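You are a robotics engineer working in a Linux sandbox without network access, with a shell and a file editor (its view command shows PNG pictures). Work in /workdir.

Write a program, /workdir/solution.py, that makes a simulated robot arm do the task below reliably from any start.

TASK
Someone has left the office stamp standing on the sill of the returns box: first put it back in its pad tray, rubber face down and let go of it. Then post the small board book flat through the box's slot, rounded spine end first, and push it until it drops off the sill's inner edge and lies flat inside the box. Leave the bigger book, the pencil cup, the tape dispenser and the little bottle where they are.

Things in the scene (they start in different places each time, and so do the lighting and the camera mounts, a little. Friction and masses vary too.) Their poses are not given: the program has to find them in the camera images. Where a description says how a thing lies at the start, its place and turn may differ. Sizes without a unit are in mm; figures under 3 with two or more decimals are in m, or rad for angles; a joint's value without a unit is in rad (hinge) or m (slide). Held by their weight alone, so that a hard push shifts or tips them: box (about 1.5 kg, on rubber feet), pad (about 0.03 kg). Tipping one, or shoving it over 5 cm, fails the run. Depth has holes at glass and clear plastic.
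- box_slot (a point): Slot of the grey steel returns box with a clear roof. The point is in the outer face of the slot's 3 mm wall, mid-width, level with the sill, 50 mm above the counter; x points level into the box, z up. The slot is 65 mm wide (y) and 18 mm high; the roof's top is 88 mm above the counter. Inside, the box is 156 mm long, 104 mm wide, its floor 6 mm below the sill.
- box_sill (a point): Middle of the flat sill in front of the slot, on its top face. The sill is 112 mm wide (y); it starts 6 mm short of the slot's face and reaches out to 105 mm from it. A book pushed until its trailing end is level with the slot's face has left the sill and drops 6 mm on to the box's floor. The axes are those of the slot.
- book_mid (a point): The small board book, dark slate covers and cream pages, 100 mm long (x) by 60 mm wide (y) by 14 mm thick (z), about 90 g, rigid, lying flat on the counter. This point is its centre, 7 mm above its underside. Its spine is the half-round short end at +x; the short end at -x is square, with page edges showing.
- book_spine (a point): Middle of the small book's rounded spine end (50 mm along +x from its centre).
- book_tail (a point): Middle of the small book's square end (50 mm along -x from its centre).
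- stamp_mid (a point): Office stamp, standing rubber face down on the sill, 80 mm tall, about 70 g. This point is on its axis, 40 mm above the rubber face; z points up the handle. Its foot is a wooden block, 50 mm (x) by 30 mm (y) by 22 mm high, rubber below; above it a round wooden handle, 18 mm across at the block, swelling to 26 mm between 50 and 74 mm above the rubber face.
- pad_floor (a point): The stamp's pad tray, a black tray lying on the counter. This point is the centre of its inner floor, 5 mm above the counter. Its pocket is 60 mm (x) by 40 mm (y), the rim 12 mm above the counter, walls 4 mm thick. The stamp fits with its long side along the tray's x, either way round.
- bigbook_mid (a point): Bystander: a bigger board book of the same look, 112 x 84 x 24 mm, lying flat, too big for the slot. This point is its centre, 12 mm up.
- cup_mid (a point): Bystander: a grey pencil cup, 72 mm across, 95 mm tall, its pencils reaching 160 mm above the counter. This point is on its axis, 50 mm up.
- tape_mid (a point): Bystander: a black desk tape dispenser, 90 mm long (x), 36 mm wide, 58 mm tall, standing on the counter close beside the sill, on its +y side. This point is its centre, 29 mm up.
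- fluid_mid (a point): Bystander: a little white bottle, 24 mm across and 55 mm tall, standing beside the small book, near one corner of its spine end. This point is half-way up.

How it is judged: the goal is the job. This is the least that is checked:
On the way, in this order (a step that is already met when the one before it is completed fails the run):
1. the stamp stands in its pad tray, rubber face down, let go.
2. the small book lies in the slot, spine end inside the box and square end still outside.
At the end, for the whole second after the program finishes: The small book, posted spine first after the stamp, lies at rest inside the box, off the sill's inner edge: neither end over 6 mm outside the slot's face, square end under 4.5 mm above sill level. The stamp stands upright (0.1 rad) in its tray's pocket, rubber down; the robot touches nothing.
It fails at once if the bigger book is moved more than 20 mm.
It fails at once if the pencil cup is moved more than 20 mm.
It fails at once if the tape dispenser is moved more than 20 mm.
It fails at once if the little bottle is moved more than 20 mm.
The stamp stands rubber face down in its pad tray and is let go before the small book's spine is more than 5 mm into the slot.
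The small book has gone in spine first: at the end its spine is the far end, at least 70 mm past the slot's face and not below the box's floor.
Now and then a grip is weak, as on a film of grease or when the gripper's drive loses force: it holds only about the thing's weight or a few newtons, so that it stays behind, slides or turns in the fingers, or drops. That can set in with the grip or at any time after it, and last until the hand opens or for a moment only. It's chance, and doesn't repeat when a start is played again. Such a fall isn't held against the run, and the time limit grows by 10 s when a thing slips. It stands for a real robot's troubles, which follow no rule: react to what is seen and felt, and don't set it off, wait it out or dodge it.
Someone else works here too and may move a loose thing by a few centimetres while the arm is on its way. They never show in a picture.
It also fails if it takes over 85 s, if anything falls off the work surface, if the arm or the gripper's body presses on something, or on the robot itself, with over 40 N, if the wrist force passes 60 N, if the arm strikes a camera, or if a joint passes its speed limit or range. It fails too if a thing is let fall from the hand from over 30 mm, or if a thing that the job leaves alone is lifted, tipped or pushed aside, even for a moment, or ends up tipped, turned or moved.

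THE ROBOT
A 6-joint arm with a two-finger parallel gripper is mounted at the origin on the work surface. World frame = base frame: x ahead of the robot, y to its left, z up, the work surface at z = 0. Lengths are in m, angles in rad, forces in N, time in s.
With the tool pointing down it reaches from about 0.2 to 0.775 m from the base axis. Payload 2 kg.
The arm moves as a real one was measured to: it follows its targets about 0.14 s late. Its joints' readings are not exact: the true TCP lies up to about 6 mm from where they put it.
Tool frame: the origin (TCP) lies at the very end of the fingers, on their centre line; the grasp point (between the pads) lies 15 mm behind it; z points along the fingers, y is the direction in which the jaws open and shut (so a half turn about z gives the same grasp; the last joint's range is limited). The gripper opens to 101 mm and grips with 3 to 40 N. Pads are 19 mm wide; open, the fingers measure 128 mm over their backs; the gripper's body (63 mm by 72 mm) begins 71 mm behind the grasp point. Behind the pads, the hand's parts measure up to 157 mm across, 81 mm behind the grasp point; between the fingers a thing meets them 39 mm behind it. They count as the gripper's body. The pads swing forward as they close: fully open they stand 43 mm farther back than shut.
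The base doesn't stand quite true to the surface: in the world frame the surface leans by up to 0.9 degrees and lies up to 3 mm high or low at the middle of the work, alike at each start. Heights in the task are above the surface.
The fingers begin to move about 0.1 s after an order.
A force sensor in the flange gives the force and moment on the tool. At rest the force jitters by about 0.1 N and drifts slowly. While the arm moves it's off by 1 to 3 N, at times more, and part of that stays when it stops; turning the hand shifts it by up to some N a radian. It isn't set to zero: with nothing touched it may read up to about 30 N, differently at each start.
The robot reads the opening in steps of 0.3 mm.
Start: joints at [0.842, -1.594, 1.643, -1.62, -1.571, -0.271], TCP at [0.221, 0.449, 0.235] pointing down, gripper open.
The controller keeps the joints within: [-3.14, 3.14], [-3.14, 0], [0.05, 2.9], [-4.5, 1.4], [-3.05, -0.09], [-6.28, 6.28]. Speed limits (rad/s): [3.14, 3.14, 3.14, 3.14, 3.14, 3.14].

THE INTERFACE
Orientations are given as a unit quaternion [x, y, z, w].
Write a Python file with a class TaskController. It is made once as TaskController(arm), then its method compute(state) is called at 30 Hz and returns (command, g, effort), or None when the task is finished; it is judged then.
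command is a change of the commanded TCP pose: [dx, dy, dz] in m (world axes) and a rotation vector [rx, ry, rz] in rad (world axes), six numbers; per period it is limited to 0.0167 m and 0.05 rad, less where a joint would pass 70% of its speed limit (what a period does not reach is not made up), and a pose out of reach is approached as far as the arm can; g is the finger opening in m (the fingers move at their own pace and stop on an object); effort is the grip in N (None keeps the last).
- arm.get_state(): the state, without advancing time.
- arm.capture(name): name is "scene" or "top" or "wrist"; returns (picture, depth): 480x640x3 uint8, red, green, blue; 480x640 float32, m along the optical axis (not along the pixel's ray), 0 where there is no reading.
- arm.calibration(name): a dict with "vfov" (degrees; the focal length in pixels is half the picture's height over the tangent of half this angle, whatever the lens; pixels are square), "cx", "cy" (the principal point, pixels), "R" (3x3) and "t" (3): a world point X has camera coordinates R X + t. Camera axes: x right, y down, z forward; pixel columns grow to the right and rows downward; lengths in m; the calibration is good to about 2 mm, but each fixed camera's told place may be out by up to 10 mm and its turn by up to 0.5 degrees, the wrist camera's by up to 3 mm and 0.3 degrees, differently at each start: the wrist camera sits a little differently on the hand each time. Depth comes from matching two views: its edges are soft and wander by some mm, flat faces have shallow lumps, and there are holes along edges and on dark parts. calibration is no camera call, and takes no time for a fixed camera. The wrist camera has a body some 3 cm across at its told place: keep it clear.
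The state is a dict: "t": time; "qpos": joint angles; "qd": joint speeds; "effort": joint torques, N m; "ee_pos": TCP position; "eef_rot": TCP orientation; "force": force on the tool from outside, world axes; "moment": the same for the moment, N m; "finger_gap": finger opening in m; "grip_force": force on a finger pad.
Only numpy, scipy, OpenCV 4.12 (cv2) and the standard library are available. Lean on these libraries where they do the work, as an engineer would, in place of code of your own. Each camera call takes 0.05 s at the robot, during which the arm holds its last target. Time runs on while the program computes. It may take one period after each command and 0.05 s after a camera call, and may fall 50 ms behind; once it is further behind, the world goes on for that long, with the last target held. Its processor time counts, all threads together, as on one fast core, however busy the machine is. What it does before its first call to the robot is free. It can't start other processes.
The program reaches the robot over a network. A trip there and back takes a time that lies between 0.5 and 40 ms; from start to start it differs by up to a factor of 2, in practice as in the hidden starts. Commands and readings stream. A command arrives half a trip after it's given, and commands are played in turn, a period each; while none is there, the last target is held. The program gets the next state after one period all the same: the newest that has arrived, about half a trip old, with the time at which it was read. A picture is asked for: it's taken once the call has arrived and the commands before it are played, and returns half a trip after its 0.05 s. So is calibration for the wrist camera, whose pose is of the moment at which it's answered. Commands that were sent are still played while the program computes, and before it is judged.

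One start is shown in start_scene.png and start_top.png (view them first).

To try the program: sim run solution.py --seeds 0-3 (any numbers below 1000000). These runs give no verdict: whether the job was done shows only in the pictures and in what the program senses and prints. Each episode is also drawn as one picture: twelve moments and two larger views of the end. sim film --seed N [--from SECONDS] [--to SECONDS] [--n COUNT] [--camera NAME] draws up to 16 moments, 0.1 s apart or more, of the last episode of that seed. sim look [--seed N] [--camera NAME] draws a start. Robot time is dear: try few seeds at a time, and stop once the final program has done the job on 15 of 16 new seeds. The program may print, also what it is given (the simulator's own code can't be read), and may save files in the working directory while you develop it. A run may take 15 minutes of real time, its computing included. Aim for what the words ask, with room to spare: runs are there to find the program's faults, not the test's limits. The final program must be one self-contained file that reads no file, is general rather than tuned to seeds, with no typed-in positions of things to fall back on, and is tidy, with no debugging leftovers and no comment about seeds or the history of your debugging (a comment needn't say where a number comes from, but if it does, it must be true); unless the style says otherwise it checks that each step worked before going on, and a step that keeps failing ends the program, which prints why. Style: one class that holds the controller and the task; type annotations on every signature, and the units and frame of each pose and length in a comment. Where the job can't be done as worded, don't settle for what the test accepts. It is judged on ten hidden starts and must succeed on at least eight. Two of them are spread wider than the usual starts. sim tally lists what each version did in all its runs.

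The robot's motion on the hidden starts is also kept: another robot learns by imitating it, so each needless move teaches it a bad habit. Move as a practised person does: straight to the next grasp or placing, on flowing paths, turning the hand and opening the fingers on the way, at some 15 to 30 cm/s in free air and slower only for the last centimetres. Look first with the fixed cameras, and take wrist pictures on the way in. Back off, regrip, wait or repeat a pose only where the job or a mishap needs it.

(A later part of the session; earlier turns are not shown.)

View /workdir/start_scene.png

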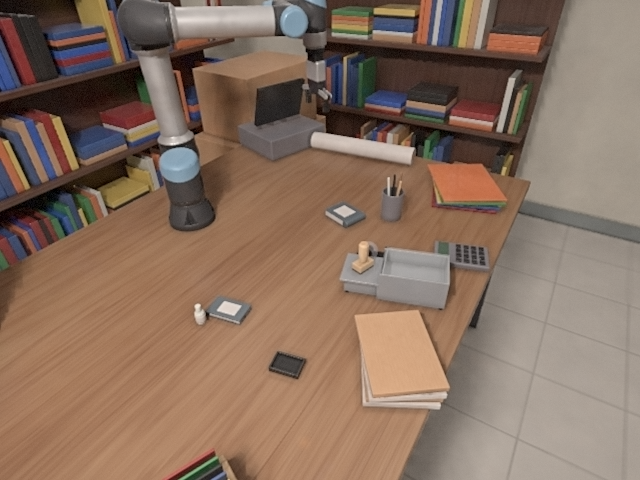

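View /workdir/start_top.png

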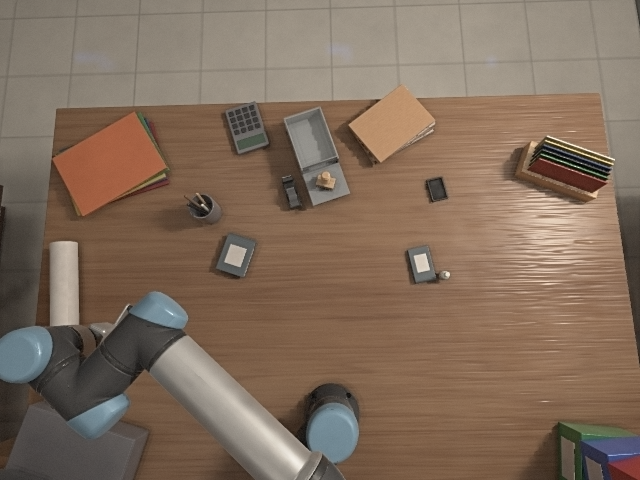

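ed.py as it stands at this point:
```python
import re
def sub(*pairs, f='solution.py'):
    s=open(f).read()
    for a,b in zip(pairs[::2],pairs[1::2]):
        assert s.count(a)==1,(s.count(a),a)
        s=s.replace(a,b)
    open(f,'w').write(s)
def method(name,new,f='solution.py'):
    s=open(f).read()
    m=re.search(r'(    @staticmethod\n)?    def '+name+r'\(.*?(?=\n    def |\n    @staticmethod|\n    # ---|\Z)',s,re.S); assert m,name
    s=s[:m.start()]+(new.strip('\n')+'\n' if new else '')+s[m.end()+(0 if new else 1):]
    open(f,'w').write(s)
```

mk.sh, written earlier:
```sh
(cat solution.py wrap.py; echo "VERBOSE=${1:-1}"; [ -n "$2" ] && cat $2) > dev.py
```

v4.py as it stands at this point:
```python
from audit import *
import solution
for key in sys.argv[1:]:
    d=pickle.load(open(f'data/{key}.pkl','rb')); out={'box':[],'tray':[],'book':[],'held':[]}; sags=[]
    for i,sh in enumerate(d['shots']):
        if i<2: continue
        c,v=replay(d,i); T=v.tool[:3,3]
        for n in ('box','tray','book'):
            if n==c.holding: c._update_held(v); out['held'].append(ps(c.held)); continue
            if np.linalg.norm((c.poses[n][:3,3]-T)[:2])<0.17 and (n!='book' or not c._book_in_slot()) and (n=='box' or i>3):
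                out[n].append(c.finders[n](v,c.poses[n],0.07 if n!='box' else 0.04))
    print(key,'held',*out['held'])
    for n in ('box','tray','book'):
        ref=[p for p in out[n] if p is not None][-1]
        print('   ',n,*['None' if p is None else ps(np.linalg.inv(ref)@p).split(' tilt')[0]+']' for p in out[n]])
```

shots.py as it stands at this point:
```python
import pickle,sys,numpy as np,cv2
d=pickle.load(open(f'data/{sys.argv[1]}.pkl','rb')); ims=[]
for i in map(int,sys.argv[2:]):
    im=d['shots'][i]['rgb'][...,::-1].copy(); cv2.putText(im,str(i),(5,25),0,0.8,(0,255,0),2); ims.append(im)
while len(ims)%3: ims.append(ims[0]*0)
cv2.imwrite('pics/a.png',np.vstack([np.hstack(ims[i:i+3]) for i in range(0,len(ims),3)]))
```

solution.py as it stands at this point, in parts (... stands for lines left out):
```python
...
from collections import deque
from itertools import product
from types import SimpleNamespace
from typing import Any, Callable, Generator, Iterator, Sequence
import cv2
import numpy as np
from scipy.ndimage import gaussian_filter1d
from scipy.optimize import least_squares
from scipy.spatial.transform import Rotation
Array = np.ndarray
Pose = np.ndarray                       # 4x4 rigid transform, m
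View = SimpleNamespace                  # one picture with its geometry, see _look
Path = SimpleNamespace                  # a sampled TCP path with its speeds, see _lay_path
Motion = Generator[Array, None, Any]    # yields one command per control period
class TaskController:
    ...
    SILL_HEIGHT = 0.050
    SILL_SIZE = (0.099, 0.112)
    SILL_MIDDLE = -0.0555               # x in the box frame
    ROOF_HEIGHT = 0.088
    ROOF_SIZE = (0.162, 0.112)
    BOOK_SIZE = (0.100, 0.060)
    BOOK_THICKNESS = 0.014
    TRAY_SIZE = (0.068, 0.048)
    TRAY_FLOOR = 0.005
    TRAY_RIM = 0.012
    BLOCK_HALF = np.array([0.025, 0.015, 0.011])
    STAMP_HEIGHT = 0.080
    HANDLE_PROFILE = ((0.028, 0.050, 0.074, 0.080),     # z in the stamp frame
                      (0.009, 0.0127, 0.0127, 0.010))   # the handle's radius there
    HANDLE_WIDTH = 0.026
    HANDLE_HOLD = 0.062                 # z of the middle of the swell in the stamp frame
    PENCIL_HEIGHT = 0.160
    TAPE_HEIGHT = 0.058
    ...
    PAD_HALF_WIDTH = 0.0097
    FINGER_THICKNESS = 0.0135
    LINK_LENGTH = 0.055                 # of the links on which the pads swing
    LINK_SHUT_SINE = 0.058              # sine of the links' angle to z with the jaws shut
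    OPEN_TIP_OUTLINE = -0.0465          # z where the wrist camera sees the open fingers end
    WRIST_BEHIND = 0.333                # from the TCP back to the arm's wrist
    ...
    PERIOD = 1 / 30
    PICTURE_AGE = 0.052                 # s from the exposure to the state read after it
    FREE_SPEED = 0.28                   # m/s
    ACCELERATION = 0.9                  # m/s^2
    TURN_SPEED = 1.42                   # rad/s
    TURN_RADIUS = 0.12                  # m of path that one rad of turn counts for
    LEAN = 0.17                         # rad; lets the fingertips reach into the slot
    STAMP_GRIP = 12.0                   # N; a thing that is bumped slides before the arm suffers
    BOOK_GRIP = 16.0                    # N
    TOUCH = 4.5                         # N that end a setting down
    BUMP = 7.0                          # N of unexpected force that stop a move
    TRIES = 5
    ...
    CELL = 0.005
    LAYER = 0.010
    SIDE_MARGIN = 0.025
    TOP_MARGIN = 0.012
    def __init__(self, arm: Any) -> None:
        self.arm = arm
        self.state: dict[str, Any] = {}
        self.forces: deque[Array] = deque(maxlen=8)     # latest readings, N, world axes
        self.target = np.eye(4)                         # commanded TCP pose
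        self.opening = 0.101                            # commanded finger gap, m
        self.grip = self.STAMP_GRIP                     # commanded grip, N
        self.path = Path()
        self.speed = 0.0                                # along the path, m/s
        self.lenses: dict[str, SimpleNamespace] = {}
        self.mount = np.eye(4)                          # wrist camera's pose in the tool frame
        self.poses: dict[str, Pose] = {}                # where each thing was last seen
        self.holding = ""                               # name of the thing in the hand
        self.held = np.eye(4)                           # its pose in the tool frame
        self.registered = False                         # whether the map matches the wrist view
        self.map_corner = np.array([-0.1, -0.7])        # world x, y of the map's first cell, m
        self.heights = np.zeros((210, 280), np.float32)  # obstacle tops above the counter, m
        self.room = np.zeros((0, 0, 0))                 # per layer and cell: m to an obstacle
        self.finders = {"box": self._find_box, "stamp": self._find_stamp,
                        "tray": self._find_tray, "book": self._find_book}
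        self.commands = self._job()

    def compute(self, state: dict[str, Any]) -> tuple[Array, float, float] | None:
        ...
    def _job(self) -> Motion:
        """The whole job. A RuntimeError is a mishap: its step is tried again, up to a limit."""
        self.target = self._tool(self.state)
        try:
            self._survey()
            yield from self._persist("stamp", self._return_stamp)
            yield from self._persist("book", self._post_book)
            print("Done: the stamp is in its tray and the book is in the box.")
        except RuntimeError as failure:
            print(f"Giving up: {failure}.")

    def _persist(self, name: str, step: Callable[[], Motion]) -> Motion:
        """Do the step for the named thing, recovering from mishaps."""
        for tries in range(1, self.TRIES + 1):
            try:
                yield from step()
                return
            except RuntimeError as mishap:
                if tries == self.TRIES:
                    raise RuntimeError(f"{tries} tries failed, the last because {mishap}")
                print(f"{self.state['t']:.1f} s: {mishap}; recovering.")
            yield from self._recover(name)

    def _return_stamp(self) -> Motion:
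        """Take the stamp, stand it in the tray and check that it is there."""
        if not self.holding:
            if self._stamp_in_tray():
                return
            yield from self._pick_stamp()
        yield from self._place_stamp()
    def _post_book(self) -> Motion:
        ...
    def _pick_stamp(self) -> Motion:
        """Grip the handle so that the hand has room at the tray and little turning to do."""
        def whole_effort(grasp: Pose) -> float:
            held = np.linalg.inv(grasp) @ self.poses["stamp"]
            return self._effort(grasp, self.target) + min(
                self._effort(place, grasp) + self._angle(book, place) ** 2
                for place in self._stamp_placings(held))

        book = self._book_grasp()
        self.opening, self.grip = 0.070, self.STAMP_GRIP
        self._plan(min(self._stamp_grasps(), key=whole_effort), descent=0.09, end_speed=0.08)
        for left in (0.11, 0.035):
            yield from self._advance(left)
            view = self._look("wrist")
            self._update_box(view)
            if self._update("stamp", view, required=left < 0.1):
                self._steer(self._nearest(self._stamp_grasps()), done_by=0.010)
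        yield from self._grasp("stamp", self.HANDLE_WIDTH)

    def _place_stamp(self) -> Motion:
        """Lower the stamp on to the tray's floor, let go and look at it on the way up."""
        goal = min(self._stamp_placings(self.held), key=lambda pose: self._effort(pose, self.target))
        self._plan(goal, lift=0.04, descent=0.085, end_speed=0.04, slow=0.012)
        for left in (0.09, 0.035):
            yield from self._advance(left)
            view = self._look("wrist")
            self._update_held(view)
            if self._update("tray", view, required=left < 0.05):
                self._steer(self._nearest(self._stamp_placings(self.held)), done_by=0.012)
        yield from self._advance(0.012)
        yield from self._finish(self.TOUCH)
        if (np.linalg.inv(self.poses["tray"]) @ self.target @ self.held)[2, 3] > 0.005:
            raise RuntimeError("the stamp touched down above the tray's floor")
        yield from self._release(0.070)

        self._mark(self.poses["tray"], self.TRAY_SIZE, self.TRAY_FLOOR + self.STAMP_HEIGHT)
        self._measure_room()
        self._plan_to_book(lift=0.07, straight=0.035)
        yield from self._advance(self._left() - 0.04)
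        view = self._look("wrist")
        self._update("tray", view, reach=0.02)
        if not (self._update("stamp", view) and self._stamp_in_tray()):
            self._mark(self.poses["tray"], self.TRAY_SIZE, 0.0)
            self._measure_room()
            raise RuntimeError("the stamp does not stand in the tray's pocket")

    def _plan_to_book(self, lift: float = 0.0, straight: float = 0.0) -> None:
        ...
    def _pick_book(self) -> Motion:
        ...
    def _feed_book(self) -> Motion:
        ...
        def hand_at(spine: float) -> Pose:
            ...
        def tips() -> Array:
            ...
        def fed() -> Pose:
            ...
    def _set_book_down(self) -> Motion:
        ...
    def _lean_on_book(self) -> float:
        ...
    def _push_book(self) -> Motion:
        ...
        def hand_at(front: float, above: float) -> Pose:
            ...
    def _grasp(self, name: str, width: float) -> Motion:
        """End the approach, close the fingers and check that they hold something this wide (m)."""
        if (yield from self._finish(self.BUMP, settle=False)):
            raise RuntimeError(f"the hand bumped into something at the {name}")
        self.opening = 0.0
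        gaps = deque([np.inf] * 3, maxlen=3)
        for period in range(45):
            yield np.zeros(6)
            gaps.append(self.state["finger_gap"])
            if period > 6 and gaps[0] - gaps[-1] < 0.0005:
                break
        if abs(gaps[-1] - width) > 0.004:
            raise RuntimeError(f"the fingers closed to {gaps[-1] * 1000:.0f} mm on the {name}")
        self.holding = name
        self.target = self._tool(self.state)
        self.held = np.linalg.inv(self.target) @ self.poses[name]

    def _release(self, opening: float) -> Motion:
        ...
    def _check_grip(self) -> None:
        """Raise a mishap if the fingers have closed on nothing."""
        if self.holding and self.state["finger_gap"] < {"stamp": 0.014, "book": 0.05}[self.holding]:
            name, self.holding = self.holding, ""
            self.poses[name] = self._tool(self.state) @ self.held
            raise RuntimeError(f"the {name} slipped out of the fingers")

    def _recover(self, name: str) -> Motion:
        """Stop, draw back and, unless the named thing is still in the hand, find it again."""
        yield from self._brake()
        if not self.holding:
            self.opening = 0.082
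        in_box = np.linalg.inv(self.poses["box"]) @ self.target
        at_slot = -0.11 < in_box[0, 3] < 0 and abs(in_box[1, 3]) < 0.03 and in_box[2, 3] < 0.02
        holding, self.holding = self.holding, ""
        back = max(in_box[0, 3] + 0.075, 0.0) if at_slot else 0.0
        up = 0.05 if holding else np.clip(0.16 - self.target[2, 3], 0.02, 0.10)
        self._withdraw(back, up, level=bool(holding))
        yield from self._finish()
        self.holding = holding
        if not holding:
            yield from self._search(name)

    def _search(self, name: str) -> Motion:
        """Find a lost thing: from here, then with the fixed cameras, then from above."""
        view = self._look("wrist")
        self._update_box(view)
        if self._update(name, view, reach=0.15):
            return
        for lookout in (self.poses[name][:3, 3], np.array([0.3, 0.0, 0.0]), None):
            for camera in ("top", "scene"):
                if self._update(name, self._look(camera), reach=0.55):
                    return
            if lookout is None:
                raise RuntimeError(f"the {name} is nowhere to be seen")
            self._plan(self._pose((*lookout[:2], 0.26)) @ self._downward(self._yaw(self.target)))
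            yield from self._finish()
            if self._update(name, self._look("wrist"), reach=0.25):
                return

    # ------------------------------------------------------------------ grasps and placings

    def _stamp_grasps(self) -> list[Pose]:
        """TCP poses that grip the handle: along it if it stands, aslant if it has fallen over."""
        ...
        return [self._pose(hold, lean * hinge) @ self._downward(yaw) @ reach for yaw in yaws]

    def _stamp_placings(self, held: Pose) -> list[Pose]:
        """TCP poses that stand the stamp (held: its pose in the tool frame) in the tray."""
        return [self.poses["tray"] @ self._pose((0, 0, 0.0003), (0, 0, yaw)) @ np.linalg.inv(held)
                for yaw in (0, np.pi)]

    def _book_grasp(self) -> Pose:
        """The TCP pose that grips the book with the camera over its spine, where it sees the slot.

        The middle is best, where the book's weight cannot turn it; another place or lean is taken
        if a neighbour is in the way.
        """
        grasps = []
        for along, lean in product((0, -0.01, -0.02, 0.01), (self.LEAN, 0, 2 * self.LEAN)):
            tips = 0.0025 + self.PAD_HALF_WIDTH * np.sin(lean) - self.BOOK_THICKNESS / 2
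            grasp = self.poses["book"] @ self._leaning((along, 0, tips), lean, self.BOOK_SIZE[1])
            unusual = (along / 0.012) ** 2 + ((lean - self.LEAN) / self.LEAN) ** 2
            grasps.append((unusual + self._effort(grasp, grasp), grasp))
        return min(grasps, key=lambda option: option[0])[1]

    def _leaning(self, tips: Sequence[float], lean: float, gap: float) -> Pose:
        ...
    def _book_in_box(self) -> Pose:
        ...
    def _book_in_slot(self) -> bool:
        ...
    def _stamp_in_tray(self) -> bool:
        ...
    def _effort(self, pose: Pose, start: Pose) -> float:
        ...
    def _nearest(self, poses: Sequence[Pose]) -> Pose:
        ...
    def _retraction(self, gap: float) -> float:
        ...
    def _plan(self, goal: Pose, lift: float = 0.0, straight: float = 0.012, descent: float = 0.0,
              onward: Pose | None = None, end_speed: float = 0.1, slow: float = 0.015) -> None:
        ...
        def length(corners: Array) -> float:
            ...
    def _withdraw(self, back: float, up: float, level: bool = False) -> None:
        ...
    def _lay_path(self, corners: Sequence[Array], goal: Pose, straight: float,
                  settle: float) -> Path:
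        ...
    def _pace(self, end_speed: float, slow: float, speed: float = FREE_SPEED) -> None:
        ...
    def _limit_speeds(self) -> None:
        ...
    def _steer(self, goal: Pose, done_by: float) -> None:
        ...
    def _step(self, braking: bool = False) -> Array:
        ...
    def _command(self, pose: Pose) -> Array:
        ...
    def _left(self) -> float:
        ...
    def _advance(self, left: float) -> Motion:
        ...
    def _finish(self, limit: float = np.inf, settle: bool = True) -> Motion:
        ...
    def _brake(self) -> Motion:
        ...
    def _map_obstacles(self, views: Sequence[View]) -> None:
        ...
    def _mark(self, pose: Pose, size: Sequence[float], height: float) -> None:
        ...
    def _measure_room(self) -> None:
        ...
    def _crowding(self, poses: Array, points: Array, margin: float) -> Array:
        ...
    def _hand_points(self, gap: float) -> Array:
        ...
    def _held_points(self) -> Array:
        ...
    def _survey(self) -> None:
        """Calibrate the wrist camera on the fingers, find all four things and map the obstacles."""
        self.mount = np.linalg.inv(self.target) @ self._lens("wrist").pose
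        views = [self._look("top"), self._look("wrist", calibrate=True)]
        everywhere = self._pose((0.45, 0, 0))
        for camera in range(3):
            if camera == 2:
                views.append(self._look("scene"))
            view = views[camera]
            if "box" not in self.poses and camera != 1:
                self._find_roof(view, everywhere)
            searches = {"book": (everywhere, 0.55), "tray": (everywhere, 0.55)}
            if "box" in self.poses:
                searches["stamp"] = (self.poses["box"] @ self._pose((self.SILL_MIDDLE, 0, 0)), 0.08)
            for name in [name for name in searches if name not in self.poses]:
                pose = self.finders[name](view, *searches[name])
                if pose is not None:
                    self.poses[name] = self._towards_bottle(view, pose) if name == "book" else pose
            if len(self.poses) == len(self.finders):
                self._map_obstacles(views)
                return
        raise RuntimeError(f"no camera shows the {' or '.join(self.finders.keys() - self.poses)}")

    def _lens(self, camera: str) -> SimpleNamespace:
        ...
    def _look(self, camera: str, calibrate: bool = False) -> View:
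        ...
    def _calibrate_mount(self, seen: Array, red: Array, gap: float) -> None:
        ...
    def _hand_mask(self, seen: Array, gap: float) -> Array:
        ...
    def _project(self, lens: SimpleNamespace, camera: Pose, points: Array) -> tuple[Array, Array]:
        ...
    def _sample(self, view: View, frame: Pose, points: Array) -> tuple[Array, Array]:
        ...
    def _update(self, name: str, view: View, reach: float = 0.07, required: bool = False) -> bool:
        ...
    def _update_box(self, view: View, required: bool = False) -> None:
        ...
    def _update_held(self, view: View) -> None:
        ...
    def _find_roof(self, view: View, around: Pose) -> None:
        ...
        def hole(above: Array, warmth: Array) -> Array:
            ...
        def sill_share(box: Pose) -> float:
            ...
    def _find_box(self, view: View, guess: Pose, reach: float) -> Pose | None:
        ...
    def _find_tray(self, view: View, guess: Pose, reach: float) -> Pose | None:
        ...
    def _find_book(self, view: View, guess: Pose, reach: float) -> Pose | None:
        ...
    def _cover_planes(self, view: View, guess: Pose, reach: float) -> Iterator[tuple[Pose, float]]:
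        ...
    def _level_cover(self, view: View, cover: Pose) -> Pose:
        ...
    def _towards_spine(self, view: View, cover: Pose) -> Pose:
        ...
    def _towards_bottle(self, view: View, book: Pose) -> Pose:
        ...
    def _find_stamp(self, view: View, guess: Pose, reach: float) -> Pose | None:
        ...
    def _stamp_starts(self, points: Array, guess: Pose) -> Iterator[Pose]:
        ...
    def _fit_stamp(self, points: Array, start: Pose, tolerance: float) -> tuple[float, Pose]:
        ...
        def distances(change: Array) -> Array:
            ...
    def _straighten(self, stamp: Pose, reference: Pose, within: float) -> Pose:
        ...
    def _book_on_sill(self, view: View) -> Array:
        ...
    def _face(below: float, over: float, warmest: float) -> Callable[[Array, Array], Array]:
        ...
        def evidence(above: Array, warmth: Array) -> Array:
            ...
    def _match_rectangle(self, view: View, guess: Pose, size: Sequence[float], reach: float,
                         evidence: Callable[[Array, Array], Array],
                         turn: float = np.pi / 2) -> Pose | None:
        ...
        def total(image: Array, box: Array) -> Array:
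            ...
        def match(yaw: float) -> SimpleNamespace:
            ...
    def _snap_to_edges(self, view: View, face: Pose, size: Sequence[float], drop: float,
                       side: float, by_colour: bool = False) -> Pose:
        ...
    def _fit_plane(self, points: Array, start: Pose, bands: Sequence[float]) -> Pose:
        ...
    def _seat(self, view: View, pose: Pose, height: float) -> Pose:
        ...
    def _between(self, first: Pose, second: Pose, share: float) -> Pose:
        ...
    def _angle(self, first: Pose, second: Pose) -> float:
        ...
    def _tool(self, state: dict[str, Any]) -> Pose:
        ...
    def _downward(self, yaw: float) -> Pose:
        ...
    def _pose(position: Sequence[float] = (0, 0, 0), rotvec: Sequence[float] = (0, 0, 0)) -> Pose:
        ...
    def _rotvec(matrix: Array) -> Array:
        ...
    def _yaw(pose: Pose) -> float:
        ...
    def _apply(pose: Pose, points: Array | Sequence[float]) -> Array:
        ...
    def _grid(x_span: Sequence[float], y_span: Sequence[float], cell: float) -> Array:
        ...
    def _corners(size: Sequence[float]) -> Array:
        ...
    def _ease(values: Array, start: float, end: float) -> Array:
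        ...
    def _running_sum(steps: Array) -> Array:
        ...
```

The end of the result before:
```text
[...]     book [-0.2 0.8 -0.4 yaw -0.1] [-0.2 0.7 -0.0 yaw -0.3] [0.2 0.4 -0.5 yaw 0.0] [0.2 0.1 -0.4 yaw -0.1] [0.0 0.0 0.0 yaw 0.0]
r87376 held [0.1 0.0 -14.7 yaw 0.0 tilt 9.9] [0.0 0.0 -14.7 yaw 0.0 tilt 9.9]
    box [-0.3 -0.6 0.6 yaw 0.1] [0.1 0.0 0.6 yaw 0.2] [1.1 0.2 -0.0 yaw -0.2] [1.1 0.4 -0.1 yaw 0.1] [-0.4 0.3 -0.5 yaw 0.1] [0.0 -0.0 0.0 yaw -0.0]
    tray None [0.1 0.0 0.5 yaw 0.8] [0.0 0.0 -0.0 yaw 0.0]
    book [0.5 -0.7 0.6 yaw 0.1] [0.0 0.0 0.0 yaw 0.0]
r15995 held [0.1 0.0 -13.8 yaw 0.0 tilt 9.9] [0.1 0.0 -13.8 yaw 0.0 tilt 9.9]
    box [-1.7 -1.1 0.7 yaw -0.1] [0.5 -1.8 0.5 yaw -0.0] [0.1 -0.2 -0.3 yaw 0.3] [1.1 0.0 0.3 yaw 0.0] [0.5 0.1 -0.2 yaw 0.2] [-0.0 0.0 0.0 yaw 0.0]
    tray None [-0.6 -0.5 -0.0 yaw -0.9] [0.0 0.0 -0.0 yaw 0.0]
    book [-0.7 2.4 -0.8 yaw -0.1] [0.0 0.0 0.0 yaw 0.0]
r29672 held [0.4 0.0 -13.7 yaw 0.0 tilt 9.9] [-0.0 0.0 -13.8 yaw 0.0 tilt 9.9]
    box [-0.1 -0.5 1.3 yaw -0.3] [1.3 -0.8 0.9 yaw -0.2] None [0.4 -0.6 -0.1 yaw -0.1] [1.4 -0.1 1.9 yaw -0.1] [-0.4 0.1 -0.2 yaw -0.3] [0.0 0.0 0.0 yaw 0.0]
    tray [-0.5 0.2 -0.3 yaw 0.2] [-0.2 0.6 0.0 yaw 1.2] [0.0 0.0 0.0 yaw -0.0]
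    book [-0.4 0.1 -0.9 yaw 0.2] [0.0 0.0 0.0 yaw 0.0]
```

```bash
cd /workdir; cat > e.py <<'E'
from ed import *
method('_persist','''
    def _persist(self, name: str, step: Callable[[], Motion]) -> Motion:
        """Do the step for the named thing, recovering from mishaps."""
        for attempt in range(self.TRIES):
            try:
                if attempt:
                    yield from self._recover(name)
                yield from step()
                return
            except RuntimeError as mishap:
                print(f"{self.state['t']:.1f} s: {mishap}.")
        yield from self._brake()
        raise RuntimeError(f"{self.TRIES} tries with the {name} have failed")
''')
method('_recover','''
    def _recover(self, name: str) -> Motion:
        """Stop, draw back and, unless the named thing is still in the hand, find it again."""
        x, y, z = (np.linalg.inv(self.poses["box"]) @ self.target)[:3, 3]
        at_slot = -0.11 < x < 0 and abs(y) < 0.03 and z < 0.02
        if not self.holding and not at_slot:
            self.opening = 0.084
        yield from self._brake()
        up = 0.04 if self.holding else np.clip(0.15 - self.target[2, 3], 0.02, 0.09)
        self._withdraw(max(x + 0.075, 0.0) * at_slot, up, level=bool(self.holding))
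        yield from self._finish()
        if not self.holding:
            yield from self._search(name)
        elif name == "stamp" and not self._update("tray", self._look("wrist")):
            # The stamp itself may hide the tray.
            steps = ((-0.06, 0, 0), (0, 0.07, 0), (0, -0.07, 0))
            self._plan(min((self.target @ self._pose(step) for step in steps),
                           key=lambda pose: self._effort(pose, self.target)))
            yield from self._finish()
            self._update("tray", self._look("wrist"), reach=0.15, required=True)
''')
method('_search','''
    def _search(self, name: str) -> Motion:
        """Find a lost thing: from here, from above where it was, or with the arm out of the way."""
        above = self._pose((*self.poses[name][:2, 3], 0.26)) @ self._downward(self._yaw(self.target))
        for lookout in (None, above, self.home):
            if lookout is not None:
                self._plan(lookout)
                yield from self._finish()
            view = self._look("wrist")
            self._update_box(view)
            if self._update(name, view, reach=0.18) or any(
                    self._update(name, self._look(camera), reach=self.WORK_RADIUS)
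                    for camera in ("top", "scene")):
                return
        raise RuntimeError(f"the {name} is nowhere to be seen")
''')
sub('''        self.target = self._tool(self.state)
        try:''','''        self.home = self.target = self._tool(self.state)
        try:''',
'''        self.opening = 0.101 ''','''        self.home = np.eye(4)                           # TCP pose at the start
        self.opening = 0.101 ''',
'''    # Motion.
''','''    # The part of the counter that is searched: a disc that covers the arm's reach, world, m.
    WORK_CENTRE = (0.45, 0.0, 0.0)
    WORK_RADIUS = 0.55

    # Motion.
''','self._pose((0.45, 0, 0))','self._pose(self.WORK_CENTRE)',
'{"book": (everywhere, 0.55), "tray": (everywhere, 0.55)}','dict.fromkeys(("book", "tray"), (everywhere, self.WORK_RADIUS))',
'''        """Grip the handle so that the hand has room at the tray and little turning to do."""
        def whole_effort(grasp: Pose) -> float:
            held = np.linalg.inv(grasp) @ self.poses["stamp"]
            return self._effort(grasp, self.target) + min(
                self._effort(place, grasp) + self._angle(book, place) ** 2
                for place in self._stamp_placings(held))

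''','''        """Grip the handle in the way that suits the placing and the reach for the book as well."""
        def whole_effort(grasp: Pose) -> float:
            held = np.linalg.inv(grasp) @ self.poses["stamp"]
            return self._effort(grasp, self.target) + min(
                self._placing_effort(place, grasp) for place in self._stamp_placings(held))

''','''        book = self._book_grasp()
        self.opening, self.grip = 0.070''','''        self.opening, self.grip = 0.070''',
'''        goal = min(self._stamp_placings(self.held), key=lambda pose: self._effort(pose, self.target))
''','''        goal = min(self._stamp_placings(self.held),
                   key=lambda place: self._placing_effort(place, self.target))
''',
'''    def _book_grasp(self)''','''    def _placing_effort(self, place: Pose, start: Pose) -> float:
        """_effort plus the turn to the book after it, and more if the camera would trail behind."""
        travel = (place - start)[:2, 3]
        trailing = max(0.0, -place[:2, 0] @ travel / max(np.linalg.norm(travel), 0.1))
        to_book = self._angle(self.poses["book"] @ self._downward(0), place)
        return self._effort(place, start) + to_book ** 2 + 3 * trailing ** 2

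    def _book_grasp(self)''')
E
python3 e.py; cat > inject.py <<'E'

class TaskController(TaskController):
    """Faults for testing recovery. DROP: {name: seconds after the grip}; BIAS: {name: lateral m on the first try}."""
    since=None; left=0; done=None
    def compute(s,st):
        if s.done is None: s.done=set()
        r=super().compute(st)
        if r is None: return r
        s.since=(s.since or st['t']) if s.holding else None
        if s.holding in DROP and s.holding not in s.done and st['t']-s.since>=DROP[s.holding]:
            s.done.add(s.holding); s.left=DROP.get('ticks',5); s.wide=st['finger_gap']+0.004; s.say('INJECT drop')
        if s.left: s.left-=1; return r[0],s.wide,r[2]
        return r
    def _recover(s,name):
        s.done.add('bias'+name); yield from super()._recover(name)
    def _steer(s,goal,done_by):
        if s.holding in BIAS and 'bias'+s.holding not in s.done:
            goal=s.poses['box' if s.holding=='book' else 'tray']@s._pose(BIAS[s.holding])@np.linalg.inv(s.poses['box' if s.holding=='book' else 'tray'])@goal
        super()._steer(goal,done_by)
E
inj(){ (cat inject.py; echo "DROP=$1; BIAS=$2") > /tmp/inj.py; sh mk.sh 1 /tmp/inj.py; sim run dev.py --seeds $3; }; declare -f inj > inj.sh
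inj "{'stamp':1.3,'book':1.2}" "{}" 3
```

```text
seed 3: stopped at 45.88 s: the program stopped with an error, or used up its computing time (45.88 s, 0.27 s of it while the program computed)
  peaks (forces smoothed over 0.04 s; joint_speed as a share of its limit): {'wrist_N': 16.09, 'joint_speed': 0.58}; upsets: ['pad was moved 25 mm at 4.8 s']
  printed:
    Traceback (most recent call last):
      File "/workdir/dev.py", line 1324, in compute
        r=super().compute(st)
      File "/workdir/dev.py", line 1314, in compute
        _pk.dump(dict(log=s.log,shots=s.arm.shots,cal=s.arm.cal,heights=s.heights,corner=s.map_corner,lines=s.lines),open(f'data/{key}.pkl','wb')); print('log',key)
        ~~~~~~~~^^^^^^^^^^^^^^^^^^^^^^^^^^^^^^^^^^^^^^^^^^^^^^^^^^^^^^^^^^^^^^^^^^^^^^^^^^^^^^^^^^^^^^^^^^^^^^^^^^^^^^^^^^^^^^^^^^^^^^^^^^^^^^^^^^
    OSError: [Errno 27] File too large
    5.6 s: the stamp slipped out of the fingers.
    12.3 s: the hand would have to turn too far at the last moment.
    17.9 s: the stamp touched down above the tray's floor.
    23.2 s: the stamp does not stand in the tray's pocket.
    36.5 s: the book slipped out of the fingers.
    Done: the stamp is in its tray and the book is in the box.
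seed 3 drawn, picture: /workdir/pics/film_26_3.png
1 run
```

```bash
cd /workdir; python3 - <<'E'
from ed import sub
sub('''            _pk.dump(dict(log=s.log,shots=s.arm.shots,''','''            for i,sh in enumerate(s.arm.shots): _pk.dump(sh,open(f'data/{key}_{i}.pkl','wb'))
            _pk.dump(dict(log=s.log,shots=len(s.arm.shots),''',f='wrap.py')
E
cat > load.py <<'E'
import pickle
def load(key):
    d=pickle.load(open(f'data/{key}.pkl','rb'))
    if isinstance(d['shots'],int): d['shots']=[pickle.load(open(f'data/{key}_{i}.pkl','rb')) for i in range(d['shots'])]
    return d
E
sed -i "s/pickle.load(open(f'data\/{key}.pkl','rb'))/load(key)/; s/pickle.load(open(f'data\/{sys.argv\[1\]}.pkl','rb'))/load(sys.argv[1])/" audit.py plot.py shots.py v4.py; for f in plot.py shots.py; do sed -i '1i from load import load' $f; done; sed -i '2i from load import load' audit.py
sim film --seed 3 --from 5 --to 26 --n 16 --camera wrist; df -h . | tail -1
```

```text
picture: /workdir/pics/part_0_3.png
/dev/vda        252G  2.6G   79G   4% /
```

View /workdir/pics/part_0_3.png

```bash
cd /workdir; . ./inj.sh; inj "{'stamp':1.3,'book':1.2}" "{}" 3 | sed -n '1,200p' | cut -c1-130
```

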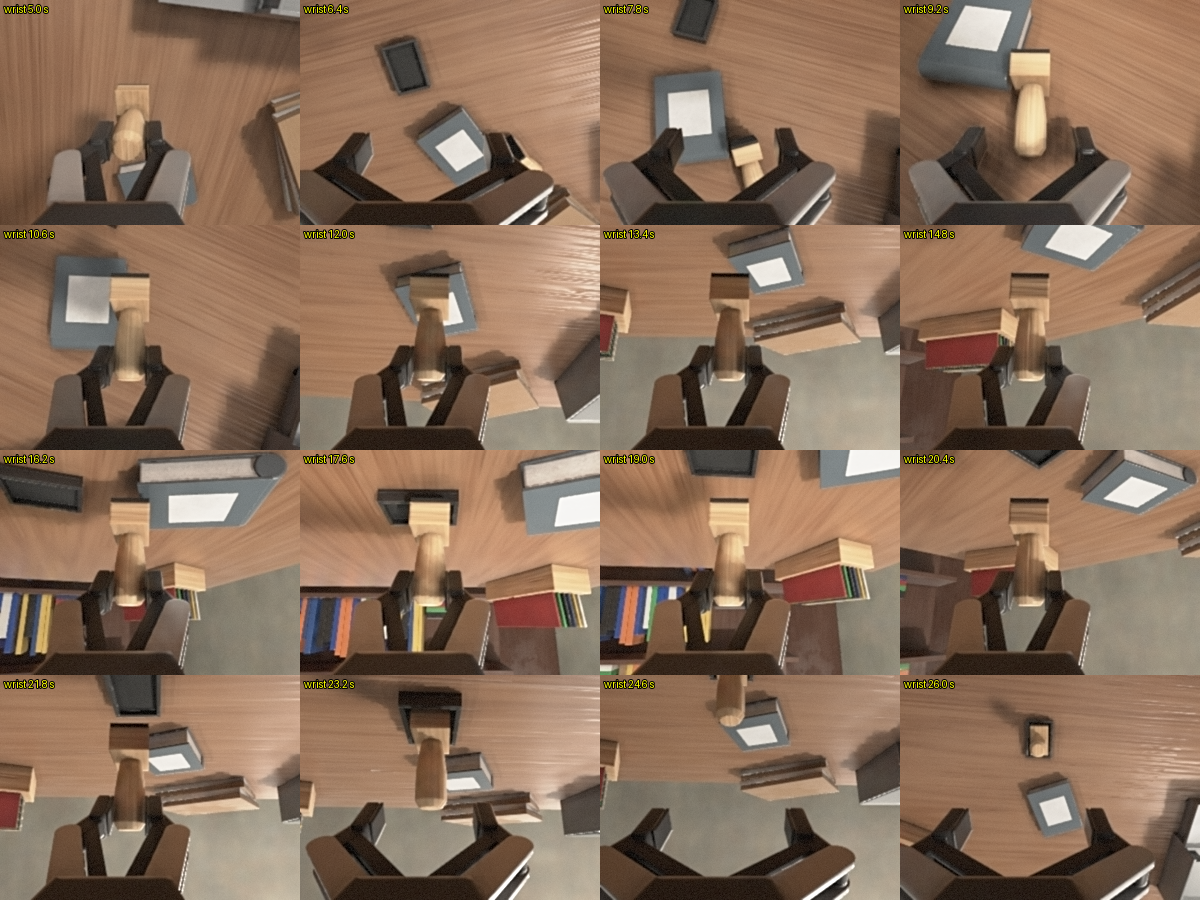

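```text
seed 3: ran (49.78 s, 0.46 s of it while the program computed)
  peaks (forces smoothed over 0.04 s; joint_speed as a share of its limit): {'wrist_N': 14.1, 'joint_speed': 0.58}; upsets: ['pad 
  printed:
    5.6 s: the stamp slipped out of the fingers.
    12.3 s: the hand would have to turn too far at the last moment.
    17.8 s: the stamp touched down above the tray's floor.
    23.1 s: the stamp does not stand in the tray's pocket.
    36.5 s: the book slipped out of the fingers.
    38.4 s: the hand would have to turn too far at the last moment.
    Done: the stamp is in its tray and the book is in the box.
    log r14260
    0.00 look#0 top tcp [221.0 448.5 235.0 y63.8 t0.0]
    0.00 look#1 wrist tcp [221.0 448.5 235.0 y63.8 t0.0]
    2.26 look#2 wrist tcp [526.2 62.9 186.7 y46.3 t0.0]
    2.26     box [618.3 14.8 46.7 y3.0 t1.2] d[-4.2 7.8 -3.3 y-0.0 t1.2]
    2.26     stamp [561.1 14.9 47.5 y44.7 t1.2] d[0.5 11.3 -2.2 y-6.1 t1.2]
    2.77 look#3 wrist tcp [562.4 16.5 143.3 y45.0 t0.7]
    2.77     box [619.3 14.6 47.0 y3.0 t1.2] d[0.9 -0.2 0.3 y0.0 t0.0]
    2.77     stamp [561.9 14.6 47.9 y44.5 t1.2] d[0.4 -0.8 0.4 y-0.2 t0.0]
    3.30 finish limit 7.0 hit False maxF 1.5 end [-0.1 -0.3 -0.1] err 7.1
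    3.87 grasped stamp gap 25.2 grip 12.7
    5.20 INJECT drop
    5.63 RECOVER
    6.30 finish limit inf hit False maxF 1.8 end [ 0.3 -0.7  0.1] err 0.6
    6.30 look#4 wrist tcp [459.6 -312.5 149.6 y165.9 t0.1]
    6.30     box NOT FOUND
    6.30     stamp NOT FOUND
    6.30 look#5 top tcp [459.6 -312.5 149.9 y165.9 t0.1]
    6.30     stamp [583.1 -232.8 29.6 y-140.3 t75.7] d[-73.8 -90.5 -59.7 y69.9 t75.5]
    7.74 look#6 wrist tcp [584.0 -240.1 108.4 y-168.6 t35.3]
    7.74     box NOT FOUND
    7.74     stamp NOT FOUND
    8.42 look#7 wrist tcp [629.6 -212.9 59.2 y-156.5 t51.8]
    8.42     box NOT FOUND
    8.42     stamp [579.7 -224.7 31.0 y-155.2 t75.8] d[-1.9 8.6 -0.3 y3.8 t1.0]
    8.98 finish limit 7.0 hit False maxF 1.7 end [ 1.4 -0.6 -0.7] err 5.3
    9.55 grasped stamp gap 24.9 grip 13.0
    12.28 look#8 wrist tcp [482.4 -338.7 133.9 y179.6 t42.1]
    12.28     held [48.9 -0.1 30.7 y-180.0 t52.1] -> [48.6 0.0 30.7 y-179.1 t52.1]
    12.28     tray [529.2 -310.5 6.6 y-70.2 t0.2] d[84.5 64.8 1.6 y-67.2 t0.2]
    12.28 RECOVER
    13.12 finish limit inf hit False maxF 2.4 end [-0.1 -0.  -0.9] err 0.4
    13.12 look#9 wrist tcp [470.4 -349.4 170.8 y178.2 t47.8]
    13.12     tray [531.2 -313.0 6.9 y-70.0 t0.3] d[3.0 1.0 0.3 y0.3 t0.2]
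    14.76 look#10 wrist tcp [518.7 -325.6 157.4 y135.9 t50.3]
    14.76     held [48.6 0.0 30.7 y-179.1 t52.1] -> [48.6 -0.1 30.6 y-178.7 t52.1]
    14.76     tray NOT FOUND
    15.62 look#11 wrist tcp [532.7 -318.6 110.5 y111.8 t51.9]
    15.62     held [48.6 -0.1 30.6 y-178.7 t52.1] -> [48.5 -0.0 30.6 y-178.4 t52.1]
    15.62     tray [439.7 -336.7 8.1 y-88.3 t0.8] d[-9.0 -94.1 0.7 y-18.3 t0.6]
    17.80 finish limit 4.5 hit True maxF 16.8 end [ 0.1 -0.   7.7] err 1.2
    17.80 RECOVER
    18.43 finish limit inf hit False maxF 9.6 end [-0.4  0.4 -8.7] err 0.6
    18.43 look#12 wrist tcp [440.7 -341.8 112.0 y93.3 t52.7]
    18.43     tray [430.0 -347.0 8.3 y-178.8 t0.9] d[10.1 -10.0 0.0 y-90.5 t0.1]
    19.67 look#13 wrist tcp [439.8 -342.7 146.3 y119.5 t52.3]
    19.67     held [48.5 -0.0 30.6 y-178.4 t52.1] -> [48.4 -0.1 30.3 y-178.7 t52.1]
    19.67     tray [429.9 -346.6 7.3 y-179.6 t0.5] d[0.0 -0.4 -1.1 y-0.8 t0.4]
    21.74 look#14 wrist tcp [436.2 -346.6 110.7 y-179.1 t51.6]
    21.74     held [48.4 -0.1 30.3 y-178.7 t52.1] -> [49.0 0.4 30.9 y-177.2 t52.1]
    21.74     tray [431.5 -344.8 7.7 y-178.6 t0.3] d[-1.6 -1.8 0.4 y1.0 t0.4]
    22.68 finish limit 4.5 hit False maxF 1.1 end [-0.5 -0.8  0.2] err 0.3
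    23.14 look#15 wrist tcp [437.5 -344.8 84.4 y-177.1 t51.8]
    23.14     tray [418.5 -345.2 7.6 y-179.4 t0.3] d[13.0 0.1 -0.2 y-0.7 t0.0]
    23.14     stamp [430.5 -344.2 6.3 y0.1 t0.3] d[-0.9 0.5 -2.0 y-1.3 t0.1]
    23.14 RECOVER
    23.95 finish limit inf hit False maxF 1.3 end [-0.6  0.5  1.1] err 0.5
    23.95 look#16 wrist tcp [438.2 -342.2 149.5 y-177.0 t51.8]
    23.95     box NOT FOUND
    23.95     stamp NOT FOUND
    23.95 look#17 top tcp [438.2 -342.1 149.8 y-177.0 t51.8]
    23.95     stamp NOT FOUND
    23.95 look#18 scene tcp [438.2 -342.1 149.9 y-177.0 t51.8]
    23.95     stamp NOT FOUND
    26.20 finish limit inf hit False maxF 1.6 end [-0.2 -0.1  0.5] err 0.5
    26.20 look#19 wrist tcp [430.6 -344.2 259.6 y-177.0 t0.0]
    26.20     box [622.4 11.8 47.6 y3.0 t0.8] d[3.0 -3.0 0.6 y-0.0 t0.5]
    26.20     stamp [430.0 -346.7 6.8 y2.6 t0.8] d[-0.5 -2.5 0.5 y2.5 t0.6]
    26.86 look#20 wrist tcp [430.7 -345.7 186.9 y-178.2 t0.3]
    26.86     box NOT FOUND
    26.86     stamp [429.9 -346.4 7.2 y1.4 t0.8] d[-0.1 0.3 0.4 y-1.2 t0.0]
    27.39 look#21 wrist tcp [430.4 -346.1 100.5 y-180.0 t0.7]
    27.39     box NOT FOUND
    27.39     stamp [429.9 -346.0 5.5 y2.2 t0.8] d[0.0 0.4 -1.7 y0.8 t0.0]
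    27.97 finish limit 7.0 hit False maxF 1.6 end [ 1.2 -0.8 -0. ] err 5.3
    28.53 grasped stamp gap 25.5 grip 11.2
    28.90 look#22 wrist tcp [429.3 -345.5 79.5 y179.7 t0.7]
    28.90     held [0.1 0.1 44.7 y177.8 t0.0] -> [-0.1 -0.6 44.2 y178.8 t0.0]
    28.90     tray [430.7 -346.9 7.2 y-179.2 t0.8] d[-12.2 1.9 -0.3 y0.2 t0.7]
    29.43 look#23 wrist tcp [426.0 -345.3 98.6 y179.1 t0.5]
    29.43     held [-0.1 -0.6 44.2 y178.8 t0.0] -> [-0.0 -0.4 44.2 y177.7 t0.0]
    29.43     tray [430.6 -346.8 7.7 y-178.8 t0.8] d[0.1 -0.1 0.6 y0.3 t0.0]
    30.37 finish limit 4.5 hit False maxF 1.0 end [ 0.1 -0.3 -0.2] err 0.4
    30.83 look#24 wrist tcp [430.8 -345.6 71.0 y178.9 t0.8]
    30.83     tray [430.7 -346.9 7.4 y-179.2 t0.8] d[-0.1 0.2 -0.4 y-0.4 t0.0]
    30.83     stamp [430.5 -346.3 6.2 y-0.2 t0.8] d[0.1 0.2 -2.1 y-1.3 t0.1]
    33.34 look#25 wrist tcp [574.1 258.2 81.7 y141.6 t9.4]
    33.34     book [591.3 318.9 -0.6 y139.5 t1.4] d[-1.4 -0.7 -7.6 y-0.8 t1.4]
    34.01 look#26 wrist tcp [589.5 320.1 20.4 y139.5 t9.6]
    34.01     book [591.3 320.2 0.1 y139.6 t1.5] d[0.8 -1.0 0.7 y0.1 t0.1]
    34.48 finish limit 7.0 hit False maxF 1.2 end [ 0.4 -0.4 -0.3] err 4.8
    34.88 grasped book gap 59.3 grip 17.1
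    36.08 INJECT drop
    36.48 RECOVER
    37.32 finish limit inf hit False maxF 1.5 end [1.  1.1 0.3] err 0.5
    37.32 look#27 wrist tcp [560.4 108.9 149.5 y31.4 t9.3]
    37.32     box [618.5 14.6 46.5 y2.8 t1.2] d[-3.8 3.1 -1.1 y-0.2 t0.4]
    37.32     book [563.3 37.2 40.3 y2.8 t1.2] d[-77.7 -71.9 -84.6 y-44.3 t0.6]
    37.78 look#28 wrist tcp [558.3 78.6 131.6 y22.8 t9.1]
    37.78     book [563.5 38.2 40.2 y3.7 t1.1] d[0.2 1.0 -0.1 y0.9 t0.1]
    38.39 look#29 wrist tcp [548.1 37.5 64.1 y3.7 t8.9]
    38.39     book [463.3 50.9 -8.8 y95.3 t1.1] d[-98.3 19.7 -50.4 y91.6 t0.1]
    38.39 RECOVER
    39.39 finish limit inf hit False maxF 1.7 end [ 0.4  0.4 -0.6] err 0.6
    39.39 look#30 wrist tcp [542.2 36.6 140.2 y3.7 t8.9]
    39.39     box [619.1 15.2 46.3 y3.0 t1.0] d[0.7 0.6 -0.1 y0.3 t0.2]
    39.39     book [573.2 172.8 31.6 y51.2 t38.4] d[110.7 -120.0 43.4 y-44.3 t37.4]
    40.33 look#31 wrist tcp [562.9 126.3 108.3 y32.3 t14.1]
    40.33     book [577.5 174.6 28.4 y48.4 t38.6] d[5.2 -2.2 0.1 y-2.2 t0.4]
    41.00 look#32 wrist tcp [576.0 174.7 45.4 y49.0 t28.8]
    41.00     book [577.7 174.7 29.1 y48.2 t38.7] d[-0.2 -0.1 0.6 y-0.2 t0.4]
    41.48 finish limit 7.0 hit False maxF 2.1 end [-0.7 -1.7 -0.4] err 5.0
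    41.88 grasped book gap 59.3 grip 16.6
    43.14 look#33 wrist tcp [559.1 48.3 111.1 y7.6 t5.2]
    43.14     held [-9.3 0.1 -15.7 y0.0 t9.8] -> [-9.6 0.0 -16.2 y0.0 t9.9]
    43.14     box [619.6 15.9 46.6 y3.3 t1.2] d[0.5 0.6 0.2 y0.3 t0.1]
    43.67 look#34 wrist tcp [553.9 12.2 64.2 y3.3 t8.9]
    43.67     held [-9.6 0.0 -16.2 y0.0 t9.9] -> [-9.8 0.0 -16.2 y0.0 t9.8]
    43.67     box [620.6 15.7 46.4 y3.1 t1.0] d[1.0 -0.2 -0.1 y-0.2 t0.1]
    44.74 finish limit 7.0 hit False maxF 1.2 end [-0.3  0.4 -0.2] err 0.5
    45.44 look#35 wrist tcp [566.4 12.7 69.3 y3.2 t9.0]
    45.44     box [620.0 15.7 46.1 y3.1 t1.0] d[-0.5 -0.0 -0.3 y-0.0 t0.0]
    45.44     book [589.2 14.1 53.6 y3.1 t1.0] d[1.2 0.0 -2.0 y-0.0 t0.0]
    47.42 finish limit 7.0 hit False maxF 3.0 end [-1.6 -0.2  0.7] err 0.5
    48.32 finish limit inf hit False maxF 2.3 end [ 0.9  0.2 -0.4] err 0.4
    48.32 look#36 wrist tcp [571.9 13.0 128.9 y3.2 t8.9]
    48.32     box [619.3 15.6 46.5 y3.1 t1.0] d[-0.8 -0.0 0.4 y0.0 t0.0]
seed 3 drawn, picture: /workdir/pics/film_27_3.png
1 run
```

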